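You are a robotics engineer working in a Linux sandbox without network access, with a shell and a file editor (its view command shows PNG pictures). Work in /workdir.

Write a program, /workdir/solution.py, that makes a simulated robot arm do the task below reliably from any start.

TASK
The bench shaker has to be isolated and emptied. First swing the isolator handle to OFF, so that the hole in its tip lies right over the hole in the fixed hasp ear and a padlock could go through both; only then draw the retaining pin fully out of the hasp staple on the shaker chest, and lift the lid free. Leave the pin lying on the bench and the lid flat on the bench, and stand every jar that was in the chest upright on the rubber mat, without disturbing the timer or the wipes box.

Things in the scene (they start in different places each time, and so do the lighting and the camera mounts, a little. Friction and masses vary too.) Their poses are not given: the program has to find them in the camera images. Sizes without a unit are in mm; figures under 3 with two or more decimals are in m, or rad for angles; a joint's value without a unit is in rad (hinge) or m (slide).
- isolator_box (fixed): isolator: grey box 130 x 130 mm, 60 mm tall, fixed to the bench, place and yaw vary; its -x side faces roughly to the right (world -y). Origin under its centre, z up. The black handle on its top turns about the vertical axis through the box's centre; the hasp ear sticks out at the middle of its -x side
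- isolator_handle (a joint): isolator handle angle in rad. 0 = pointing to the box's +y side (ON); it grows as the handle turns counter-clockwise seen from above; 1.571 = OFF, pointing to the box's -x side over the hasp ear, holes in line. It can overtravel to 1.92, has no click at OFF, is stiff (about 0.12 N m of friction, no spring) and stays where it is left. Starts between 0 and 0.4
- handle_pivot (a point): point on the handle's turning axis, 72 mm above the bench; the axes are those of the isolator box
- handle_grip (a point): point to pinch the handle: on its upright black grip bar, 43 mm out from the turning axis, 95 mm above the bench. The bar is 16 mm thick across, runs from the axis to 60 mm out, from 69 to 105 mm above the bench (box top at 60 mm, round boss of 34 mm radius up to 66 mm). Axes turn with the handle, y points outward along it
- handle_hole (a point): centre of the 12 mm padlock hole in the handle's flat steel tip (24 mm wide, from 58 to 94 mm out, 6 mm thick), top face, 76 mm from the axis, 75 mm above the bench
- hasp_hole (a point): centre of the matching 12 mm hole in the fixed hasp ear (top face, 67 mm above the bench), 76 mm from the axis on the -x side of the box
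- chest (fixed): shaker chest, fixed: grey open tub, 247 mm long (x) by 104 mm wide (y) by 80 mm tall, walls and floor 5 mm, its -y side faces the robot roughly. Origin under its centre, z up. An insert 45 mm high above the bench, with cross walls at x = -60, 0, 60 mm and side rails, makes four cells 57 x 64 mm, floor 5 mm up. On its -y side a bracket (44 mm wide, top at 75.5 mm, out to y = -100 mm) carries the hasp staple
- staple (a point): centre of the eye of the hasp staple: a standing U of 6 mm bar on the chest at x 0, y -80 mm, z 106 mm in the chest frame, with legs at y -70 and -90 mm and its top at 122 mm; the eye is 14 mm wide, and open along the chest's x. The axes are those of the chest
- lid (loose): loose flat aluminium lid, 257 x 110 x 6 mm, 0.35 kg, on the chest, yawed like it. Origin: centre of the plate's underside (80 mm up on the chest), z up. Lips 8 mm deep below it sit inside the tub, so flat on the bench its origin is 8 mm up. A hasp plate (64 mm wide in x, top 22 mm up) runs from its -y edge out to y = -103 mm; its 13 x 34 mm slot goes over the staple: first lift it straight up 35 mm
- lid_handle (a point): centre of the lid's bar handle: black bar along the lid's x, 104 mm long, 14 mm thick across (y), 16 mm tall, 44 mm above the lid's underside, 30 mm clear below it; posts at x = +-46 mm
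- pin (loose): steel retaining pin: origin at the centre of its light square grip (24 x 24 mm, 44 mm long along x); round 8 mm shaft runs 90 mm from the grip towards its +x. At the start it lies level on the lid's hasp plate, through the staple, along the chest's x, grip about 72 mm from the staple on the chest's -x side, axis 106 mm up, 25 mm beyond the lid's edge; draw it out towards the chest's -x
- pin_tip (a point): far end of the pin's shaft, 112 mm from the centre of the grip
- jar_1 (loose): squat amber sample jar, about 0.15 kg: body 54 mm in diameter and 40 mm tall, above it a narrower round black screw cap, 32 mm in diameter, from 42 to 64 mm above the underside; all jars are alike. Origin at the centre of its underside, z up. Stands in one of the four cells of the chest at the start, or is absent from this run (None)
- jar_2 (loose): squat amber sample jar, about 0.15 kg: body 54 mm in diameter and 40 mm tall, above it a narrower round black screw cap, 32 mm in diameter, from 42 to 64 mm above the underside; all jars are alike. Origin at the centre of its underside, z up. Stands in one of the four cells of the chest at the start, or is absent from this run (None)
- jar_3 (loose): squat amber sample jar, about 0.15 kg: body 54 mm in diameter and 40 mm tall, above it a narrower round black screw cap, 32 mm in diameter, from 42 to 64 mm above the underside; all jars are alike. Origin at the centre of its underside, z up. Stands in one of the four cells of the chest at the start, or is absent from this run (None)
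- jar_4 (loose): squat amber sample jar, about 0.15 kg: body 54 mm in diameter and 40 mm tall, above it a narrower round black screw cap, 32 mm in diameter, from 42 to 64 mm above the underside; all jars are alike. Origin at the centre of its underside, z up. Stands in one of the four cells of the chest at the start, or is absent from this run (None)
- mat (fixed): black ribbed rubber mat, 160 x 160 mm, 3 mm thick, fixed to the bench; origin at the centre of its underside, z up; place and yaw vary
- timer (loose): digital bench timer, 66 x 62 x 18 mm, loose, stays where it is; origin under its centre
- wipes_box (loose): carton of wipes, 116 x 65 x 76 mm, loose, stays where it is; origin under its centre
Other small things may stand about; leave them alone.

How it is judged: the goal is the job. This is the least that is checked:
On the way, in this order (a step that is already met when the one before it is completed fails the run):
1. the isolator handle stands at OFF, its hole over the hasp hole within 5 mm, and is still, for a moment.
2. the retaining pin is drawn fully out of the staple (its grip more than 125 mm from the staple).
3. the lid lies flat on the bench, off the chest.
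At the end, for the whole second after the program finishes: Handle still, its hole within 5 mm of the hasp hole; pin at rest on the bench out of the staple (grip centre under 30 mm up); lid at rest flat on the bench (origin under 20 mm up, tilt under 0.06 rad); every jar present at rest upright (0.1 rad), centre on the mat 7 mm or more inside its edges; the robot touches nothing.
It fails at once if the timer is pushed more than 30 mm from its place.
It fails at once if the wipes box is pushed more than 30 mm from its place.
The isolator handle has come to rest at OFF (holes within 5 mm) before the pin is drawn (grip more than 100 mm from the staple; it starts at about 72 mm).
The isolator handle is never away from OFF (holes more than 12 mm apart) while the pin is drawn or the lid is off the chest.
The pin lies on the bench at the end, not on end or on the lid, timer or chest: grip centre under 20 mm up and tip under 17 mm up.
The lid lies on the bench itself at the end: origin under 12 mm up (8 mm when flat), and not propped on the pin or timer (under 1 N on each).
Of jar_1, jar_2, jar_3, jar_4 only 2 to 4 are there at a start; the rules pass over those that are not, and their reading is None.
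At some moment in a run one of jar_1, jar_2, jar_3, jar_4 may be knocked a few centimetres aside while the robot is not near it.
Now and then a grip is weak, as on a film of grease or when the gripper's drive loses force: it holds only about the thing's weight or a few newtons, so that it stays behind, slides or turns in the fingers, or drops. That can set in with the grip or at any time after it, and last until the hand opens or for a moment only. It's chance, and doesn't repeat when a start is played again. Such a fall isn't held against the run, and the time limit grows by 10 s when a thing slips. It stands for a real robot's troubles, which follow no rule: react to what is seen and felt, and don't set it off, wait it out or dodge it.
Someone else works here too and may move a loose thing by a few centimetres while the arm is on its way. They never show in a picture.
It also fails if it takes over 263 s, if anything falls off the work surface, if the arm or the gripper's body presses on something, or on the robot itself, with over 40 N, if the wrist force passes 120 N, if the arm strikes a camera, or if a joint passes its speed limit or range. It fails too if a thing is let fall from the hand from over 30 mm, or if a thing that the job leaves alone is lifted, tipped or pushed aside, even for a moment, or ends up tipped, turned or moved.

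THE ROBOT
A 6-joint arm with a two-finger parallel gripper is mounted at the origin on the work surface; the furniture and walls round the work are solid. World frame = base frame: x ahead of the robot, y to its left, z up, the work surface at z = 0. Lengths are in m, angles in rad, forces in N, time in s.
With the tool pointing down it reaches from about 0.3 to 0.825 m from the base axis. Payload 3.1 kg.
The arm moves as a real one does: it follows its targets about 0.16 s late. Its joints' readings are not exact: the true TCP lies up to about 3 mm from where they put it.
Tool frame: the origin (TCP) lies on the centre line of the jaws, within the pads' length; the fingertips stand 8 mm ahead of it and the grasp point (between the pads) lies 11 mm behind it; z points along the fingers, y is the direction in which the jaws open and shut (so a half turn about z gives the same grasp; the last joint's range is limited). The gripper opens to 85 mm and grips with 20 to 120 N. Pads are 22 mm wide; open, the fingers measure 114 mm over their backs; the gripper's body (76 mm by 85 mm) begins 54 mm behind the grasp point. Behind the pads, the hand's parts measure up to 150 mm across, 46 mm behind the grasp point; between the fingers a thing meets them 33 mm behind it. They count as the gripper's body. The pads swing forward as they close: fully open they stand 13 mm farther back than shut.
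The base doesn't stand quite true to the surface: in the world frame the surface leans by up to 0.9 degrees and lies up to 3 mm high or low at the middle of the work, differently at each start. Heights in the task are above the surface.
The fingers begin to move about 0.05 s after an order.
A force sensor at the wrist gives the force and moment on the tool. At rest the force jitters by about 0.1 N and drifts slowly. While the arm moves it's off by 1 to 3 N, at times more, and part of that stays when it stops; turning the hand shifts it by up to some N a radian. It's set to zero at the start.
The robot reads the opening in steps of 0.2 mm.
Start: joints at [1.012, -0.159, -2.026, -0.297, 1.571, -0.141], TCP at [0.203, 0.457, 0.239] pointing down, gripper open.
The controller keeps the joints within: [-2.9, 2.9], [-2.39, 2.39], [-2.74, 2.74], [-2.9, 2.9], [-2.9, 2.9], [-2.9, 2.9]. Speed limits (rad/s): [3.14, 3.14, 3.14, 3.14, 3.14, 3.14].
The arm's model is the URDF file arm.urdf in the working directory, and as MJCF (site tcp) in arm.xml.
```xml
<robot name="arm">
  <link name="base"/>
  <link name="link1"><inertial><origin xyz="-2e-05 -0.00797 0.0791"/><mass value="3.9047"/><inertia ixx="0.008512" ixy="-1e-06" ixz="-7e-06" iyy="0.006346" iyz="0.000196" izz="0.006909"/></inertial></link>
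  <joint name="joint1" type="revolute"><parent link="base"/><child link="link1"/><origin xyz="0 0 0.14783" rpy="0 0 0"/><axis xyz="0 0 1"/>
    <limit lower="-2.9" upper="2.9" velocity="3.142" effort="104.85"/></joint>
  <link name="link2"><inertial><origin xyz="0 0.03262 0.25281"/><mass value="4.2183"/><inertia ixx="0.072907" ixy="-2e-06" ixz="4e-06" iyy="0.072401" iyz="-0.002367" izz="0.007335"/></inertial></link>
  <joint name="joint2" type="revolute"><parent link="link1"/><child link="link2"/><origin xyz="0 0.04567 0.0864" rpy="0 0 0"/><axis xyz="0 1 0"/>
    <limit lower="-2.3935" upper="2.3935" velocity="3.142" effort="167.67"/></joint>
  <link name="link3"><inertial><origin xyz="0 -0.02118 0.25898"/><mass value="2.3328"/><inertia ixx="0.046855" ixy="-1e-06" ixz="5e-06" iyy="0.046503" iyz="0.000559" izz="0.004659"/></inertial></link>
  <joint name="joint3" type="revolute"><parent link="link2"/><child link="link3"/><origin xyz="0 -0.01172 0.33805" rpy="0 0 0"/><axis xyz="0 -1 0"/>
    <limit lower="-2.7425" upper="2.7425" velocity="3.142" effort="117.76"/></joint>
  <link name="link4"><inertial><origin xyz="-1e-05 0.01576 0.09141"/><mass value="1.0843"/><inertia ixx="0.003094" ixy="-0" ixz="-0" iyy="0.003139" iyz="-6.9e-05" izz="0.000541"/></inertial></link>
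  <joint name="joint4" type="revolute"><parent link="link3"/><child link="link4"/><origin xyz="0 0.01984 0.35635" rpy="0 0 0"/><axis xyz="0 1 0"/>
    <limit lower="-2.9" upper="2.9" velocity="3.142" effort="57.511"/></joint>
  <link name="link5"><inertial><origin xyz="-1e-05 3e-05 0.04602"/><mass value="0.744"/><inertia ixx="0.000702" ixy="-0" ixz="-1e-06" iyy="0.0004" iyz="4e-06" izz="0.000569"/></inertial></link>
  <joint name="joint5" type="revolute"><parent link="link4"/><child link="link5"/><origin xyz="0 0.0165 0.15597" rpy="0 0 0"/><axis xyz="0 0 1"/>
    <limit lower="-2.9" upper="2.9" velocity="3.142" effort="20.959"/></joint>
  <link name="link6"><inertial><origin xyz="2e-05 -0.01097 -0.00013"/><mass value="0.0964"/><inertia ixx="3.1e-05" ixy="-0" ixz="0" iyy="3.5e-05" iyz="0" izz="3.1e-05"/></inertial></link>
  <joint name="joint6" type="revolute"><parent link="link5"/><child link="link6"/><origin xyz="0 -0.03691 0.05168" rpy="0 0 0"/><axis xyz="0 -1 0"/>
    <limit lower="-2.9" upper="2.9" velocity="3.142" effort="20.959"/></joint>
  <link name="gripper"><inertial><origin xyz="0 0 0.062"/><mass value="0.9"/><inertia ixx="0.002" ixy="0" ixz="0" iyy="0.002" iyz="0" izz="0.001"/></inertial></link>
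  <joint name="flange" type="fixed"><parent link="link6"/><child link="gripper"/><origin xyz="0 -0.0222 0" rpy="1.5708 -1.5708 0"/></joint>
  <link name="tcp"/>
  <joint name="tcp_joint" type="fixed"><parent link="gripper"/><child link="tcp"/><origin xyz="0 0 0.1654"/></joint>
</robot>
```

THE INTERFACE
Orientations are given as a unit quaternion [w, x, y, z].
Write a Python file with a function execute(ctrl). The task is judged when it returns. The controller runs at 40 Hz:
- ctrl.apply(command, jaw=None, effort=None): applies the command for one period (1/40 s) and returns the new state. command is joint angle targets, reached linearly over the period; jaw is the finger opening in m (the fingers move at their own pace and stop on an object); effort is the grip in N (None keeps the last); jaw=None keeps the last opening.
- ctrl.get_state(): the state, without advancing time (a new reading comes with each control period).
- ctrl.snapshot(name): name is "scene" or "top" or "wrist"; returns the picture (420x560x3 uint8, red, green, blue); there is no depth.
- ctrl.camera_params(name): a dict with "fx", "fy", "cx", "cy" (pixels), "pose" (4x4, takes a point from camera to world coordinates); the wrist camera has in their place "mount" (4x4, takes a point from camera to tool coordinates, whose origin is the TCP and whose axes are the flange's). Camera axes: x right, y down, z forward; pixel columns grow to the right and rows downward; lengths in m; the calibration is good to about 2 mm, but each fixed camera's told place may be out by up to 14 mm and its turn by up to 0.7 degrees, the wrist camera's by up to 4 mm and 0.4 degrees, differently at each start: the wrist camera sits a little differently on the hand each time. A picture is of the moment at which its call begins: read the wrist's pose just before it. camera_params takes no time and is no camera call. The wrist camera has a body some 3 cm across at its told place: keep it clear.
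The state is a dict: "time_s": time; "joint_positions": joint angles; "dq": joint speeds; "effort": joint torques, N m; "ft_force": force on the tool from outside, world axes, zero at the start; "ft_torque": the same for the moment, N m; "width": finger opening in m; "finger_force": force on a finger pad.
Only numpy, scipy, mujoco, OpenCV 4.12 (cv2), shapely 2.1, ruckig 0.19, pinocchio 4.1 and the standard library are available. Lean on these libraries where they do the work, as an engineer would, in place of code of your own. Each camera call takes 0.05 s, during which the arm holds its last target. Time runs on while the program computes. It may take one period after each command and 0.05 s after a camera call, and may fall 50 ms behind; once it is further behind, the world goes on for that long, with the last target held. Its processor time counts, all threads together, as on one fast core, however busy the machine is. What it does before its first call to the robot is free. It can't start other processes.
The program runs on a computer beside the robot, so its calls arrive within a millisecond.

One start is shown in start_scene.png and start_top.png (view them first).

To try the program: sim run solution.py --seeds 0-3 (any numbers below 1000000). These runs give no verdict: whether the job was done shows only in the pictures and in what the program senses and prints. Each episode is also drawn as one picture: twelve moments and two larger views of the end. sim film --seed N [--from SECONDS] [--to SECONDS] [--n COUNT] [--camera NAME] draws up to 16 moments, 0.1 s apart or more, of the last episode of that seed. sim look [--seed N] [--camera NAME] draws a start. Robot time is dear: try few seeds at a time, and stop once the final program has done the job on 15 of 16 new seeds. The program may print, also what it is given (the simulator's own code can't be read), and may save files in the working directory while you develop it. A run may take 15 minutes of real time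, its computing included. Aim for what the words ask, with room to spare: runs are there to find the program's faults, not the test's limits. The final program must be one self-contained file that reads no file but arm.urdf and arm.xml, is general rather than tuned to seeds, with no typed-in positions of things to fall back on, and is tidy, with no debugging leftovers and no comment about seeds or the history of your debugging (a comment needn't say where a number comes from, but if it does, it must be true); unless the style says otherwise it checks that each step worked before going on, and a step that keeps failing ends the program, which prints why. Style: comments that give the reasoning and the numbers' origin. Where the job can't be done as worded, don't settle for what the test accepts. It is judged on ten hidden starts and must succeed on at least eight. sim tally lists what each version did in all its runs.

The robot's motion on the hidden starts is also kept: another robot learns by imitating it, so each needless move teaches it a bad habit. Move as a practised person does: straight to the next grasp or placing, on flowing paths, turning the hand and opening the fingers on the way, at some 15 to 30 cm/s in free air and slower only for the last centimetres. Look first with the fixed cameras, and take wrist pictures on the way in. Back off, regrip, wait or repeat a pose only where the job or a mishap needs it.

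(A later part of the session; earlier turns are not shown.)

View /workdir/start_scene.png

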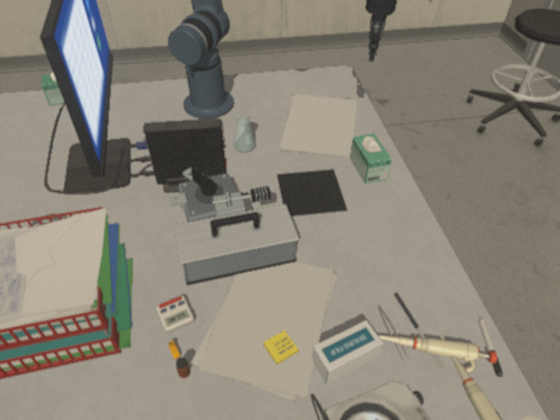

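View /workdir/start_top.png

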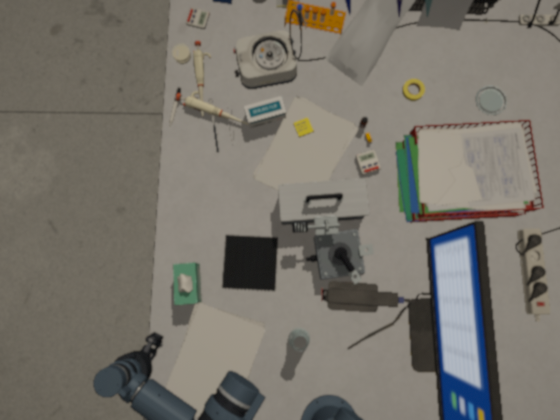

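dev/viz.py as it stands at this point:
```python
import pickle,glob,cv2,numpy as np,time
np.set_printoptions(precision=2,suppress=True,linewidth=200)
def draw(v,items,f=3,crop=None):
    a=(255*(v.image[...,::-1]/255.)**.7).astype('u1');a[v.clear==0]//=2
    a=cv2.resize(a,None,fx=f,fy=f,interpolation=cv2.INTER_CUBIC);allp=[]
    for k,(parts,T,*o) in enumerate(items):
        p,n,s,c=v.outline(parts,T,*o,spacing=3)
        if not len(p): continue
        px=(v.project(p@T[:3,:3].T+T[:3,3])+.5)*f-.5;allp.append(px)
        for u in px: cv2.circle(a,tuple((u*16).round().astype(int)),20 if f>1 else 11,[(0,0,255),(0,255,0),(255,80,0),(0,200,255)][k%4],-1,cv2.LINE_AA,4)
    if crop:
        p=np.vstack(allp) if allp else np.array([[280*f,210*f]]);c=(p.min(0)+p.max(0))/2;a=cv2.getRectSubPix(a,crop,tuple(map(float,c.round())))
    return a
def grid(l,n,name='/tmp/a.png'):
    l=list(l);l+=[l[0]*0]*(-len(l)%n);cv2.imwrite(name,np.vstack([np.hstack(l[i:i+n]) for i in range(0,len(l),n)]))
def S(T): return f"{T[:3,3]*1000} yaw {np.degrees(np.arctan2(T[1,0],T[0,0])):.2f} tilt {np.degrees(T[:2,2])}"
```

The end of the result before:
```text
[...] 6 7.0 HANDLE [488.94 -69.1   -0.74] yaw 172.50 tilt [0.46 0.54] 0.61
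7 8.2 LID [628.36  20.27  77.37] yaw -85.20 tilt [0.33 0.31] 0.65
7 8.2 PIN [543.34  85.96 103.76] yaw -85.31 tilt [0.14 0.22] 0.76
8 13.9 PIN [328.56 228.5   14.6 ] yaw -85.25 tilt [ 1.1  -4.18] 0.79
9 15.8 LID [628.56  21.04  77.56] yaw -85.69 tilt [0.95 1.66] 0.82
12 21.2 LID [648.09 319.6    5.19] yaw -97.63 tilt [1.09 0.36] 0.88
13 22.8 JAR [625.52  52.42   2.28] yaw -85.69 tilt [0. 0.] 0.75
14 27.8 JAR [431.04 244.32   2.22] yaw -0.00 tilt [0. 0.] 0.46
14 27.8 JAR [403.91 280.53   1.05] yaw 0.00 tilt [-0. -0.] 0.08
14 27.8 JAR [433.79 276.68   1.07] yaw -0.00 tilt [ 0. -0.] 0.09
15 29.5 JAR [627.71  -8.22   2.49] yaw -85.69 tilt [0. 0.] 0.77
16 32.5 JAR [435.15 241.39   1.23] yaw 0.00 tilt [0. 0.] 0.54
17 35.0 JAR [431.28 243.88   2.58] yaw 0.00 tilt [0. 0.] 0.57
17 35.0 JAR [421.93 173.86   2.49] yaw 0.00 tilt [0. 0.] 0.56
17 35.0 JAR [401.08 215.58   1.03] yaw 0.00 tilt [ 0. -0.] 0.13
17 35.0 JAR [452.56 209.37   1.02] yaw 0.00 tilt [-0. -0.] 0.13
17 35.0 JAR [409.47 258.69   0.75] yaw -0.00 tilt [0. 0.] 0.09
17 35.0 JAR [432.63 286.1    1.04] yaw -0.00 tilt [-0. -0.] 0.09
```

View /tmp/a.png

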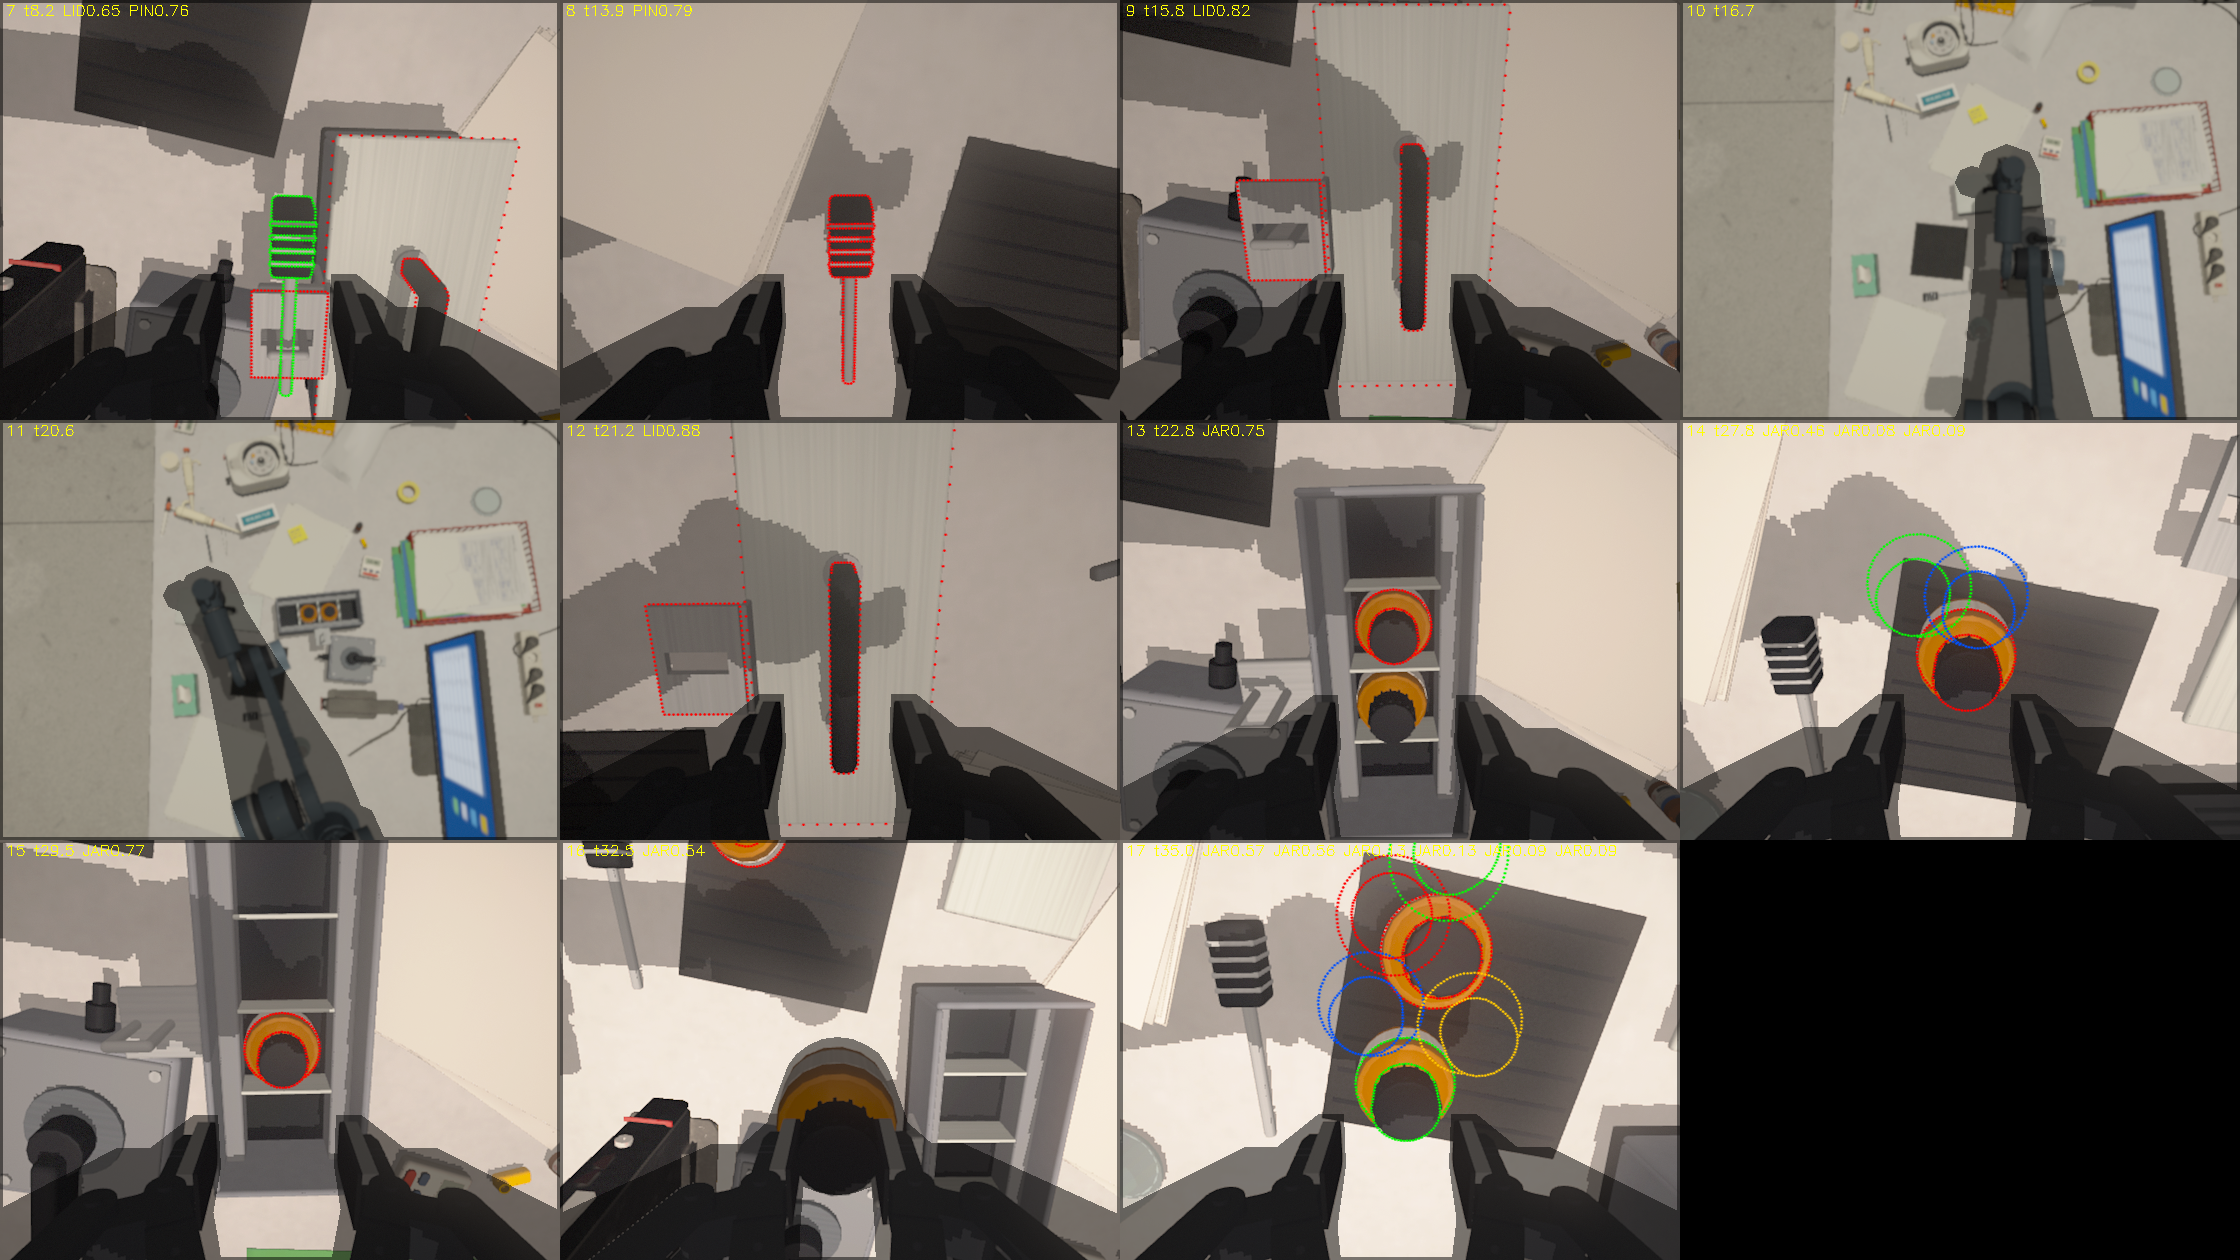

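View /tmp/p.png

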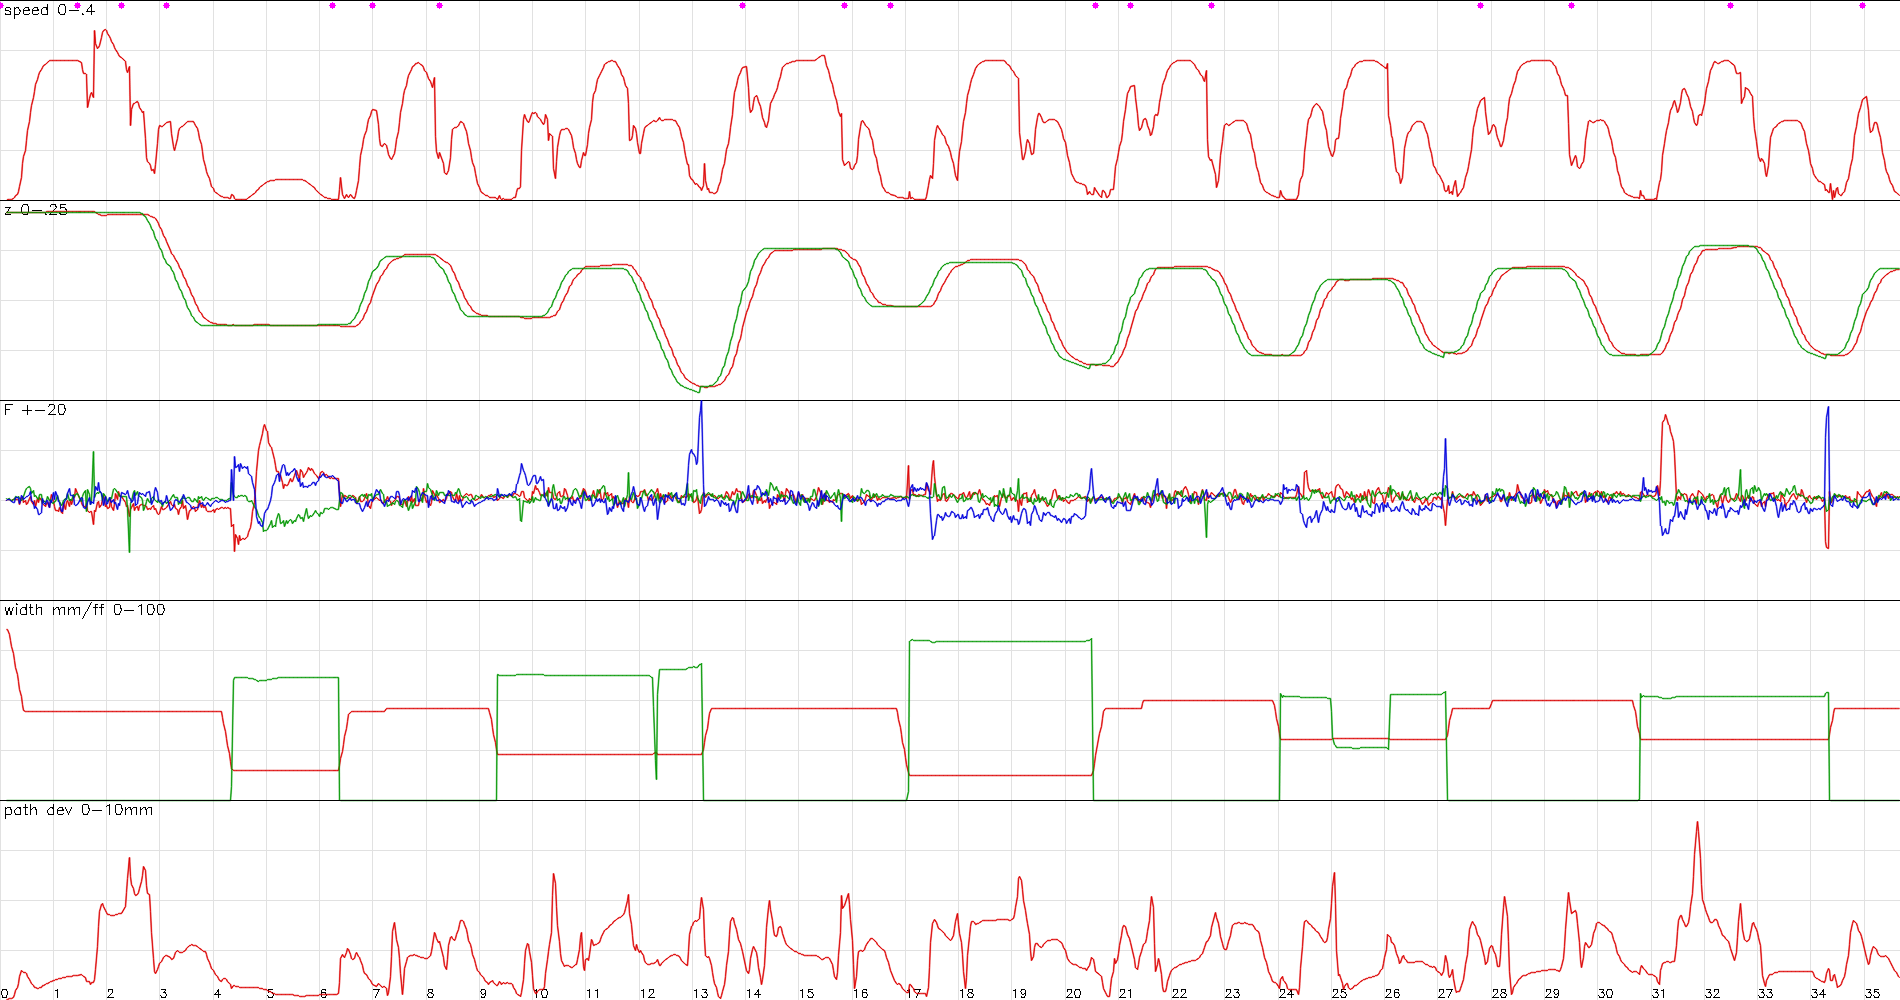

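```bash
cd /workdir; cat > dev/t5.py <<'E'
from viz import *
from build import *
import types
for fi in (0,-1):
  R=pickle.load(open(sorted(glob.glob('data/run_*'))[fi],'rb'));L=R['log']
  a=Arm(types.SimpleNamespace(get_state=lambda:L[0][0],camera_params=lambda n:{'mount':0}))
  q=a.joints;Q=[]
  for l in L: q=a.inverse(tool_pose(l[1]),q);Q.append(q)
  Q=np.array(Q);t=np.array([l[0]['time_s'] for l in L]);M=np.array([l[0]['joint_positions'] for l in L])
  tt=np.sort(np.r_[t,t-.02499]);QQ=np.array([Q[max(0,np.searchsorted(t,x+1e-6)-1)] for x in tt])
  im=np.full((1200,1800,3),255,'u1')
  for j in range(6):
    best=[]
    for tau in np.arange(.05,.25,.005):
        c=np.interp(t-tau,tt,QQ[:,j]);v=np.gradient(c,t);A=np.c_[np.tanh(v/.01),np.gradient(v,t)];x=np.linalg.lstsq(A,c-M[:,j],rcond=None)[0];best.append((np.std(c-M[:,j]-A@x),tau,x*1e3,np.std(c-M[:,j])))
    b=min(best,key=lambda b:b[0]);print(j,round(b[0]*1e3,2),round(b[1],3),b[2],round(min(x[3] for x in best)*1e3,2))
    c=np.interp(t-.14,tt,QQ[:,j]);v=np.gradient(c,t)
    for y,col in ((v*100,(0,150,0)),((c-M[:,j])*5000,(0,0,220)),(0*t,(0,0,0))): cv2.polylines(im,[np.c_[(t-20)*120,j*200+100-y].astype('i4')],False,col,1,cv2.LINE_AA)
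cv2.imwrite('/tmp/p.png',im)
E
python dev/t5.py
```

View /tmp/p.png

```text
0 2.36 0.16 [-1.04 -0.95] 2.66
1 2.47 0.155 [ 1.62 -1.5 ] 3.02
2 3.32 0.155 [ 2.82 -2.44] 4.63
3 3.47 0.155 [ 1.55 -2.17] 4.66
4 2.59 0.165 [  3.66 -55.4 ] 2.66
5 3.28 0.16 [-0.03 -2.95] 4.69
0 2.39 0.155 [-0.69 -0.83] 2.55
1 3.37 0.155 [ 2.6  -1.74] 4.7
2 3.4 0.16 [ 2.5  -2.74] 4.68
3 4.35 0.155 [ 1.89 -1.95] 6.29
4 2.84 0.16 [  4.6  -56.31] 2.88
5 2.03 0.155 [ 1.67 -3.86] 3.91
```

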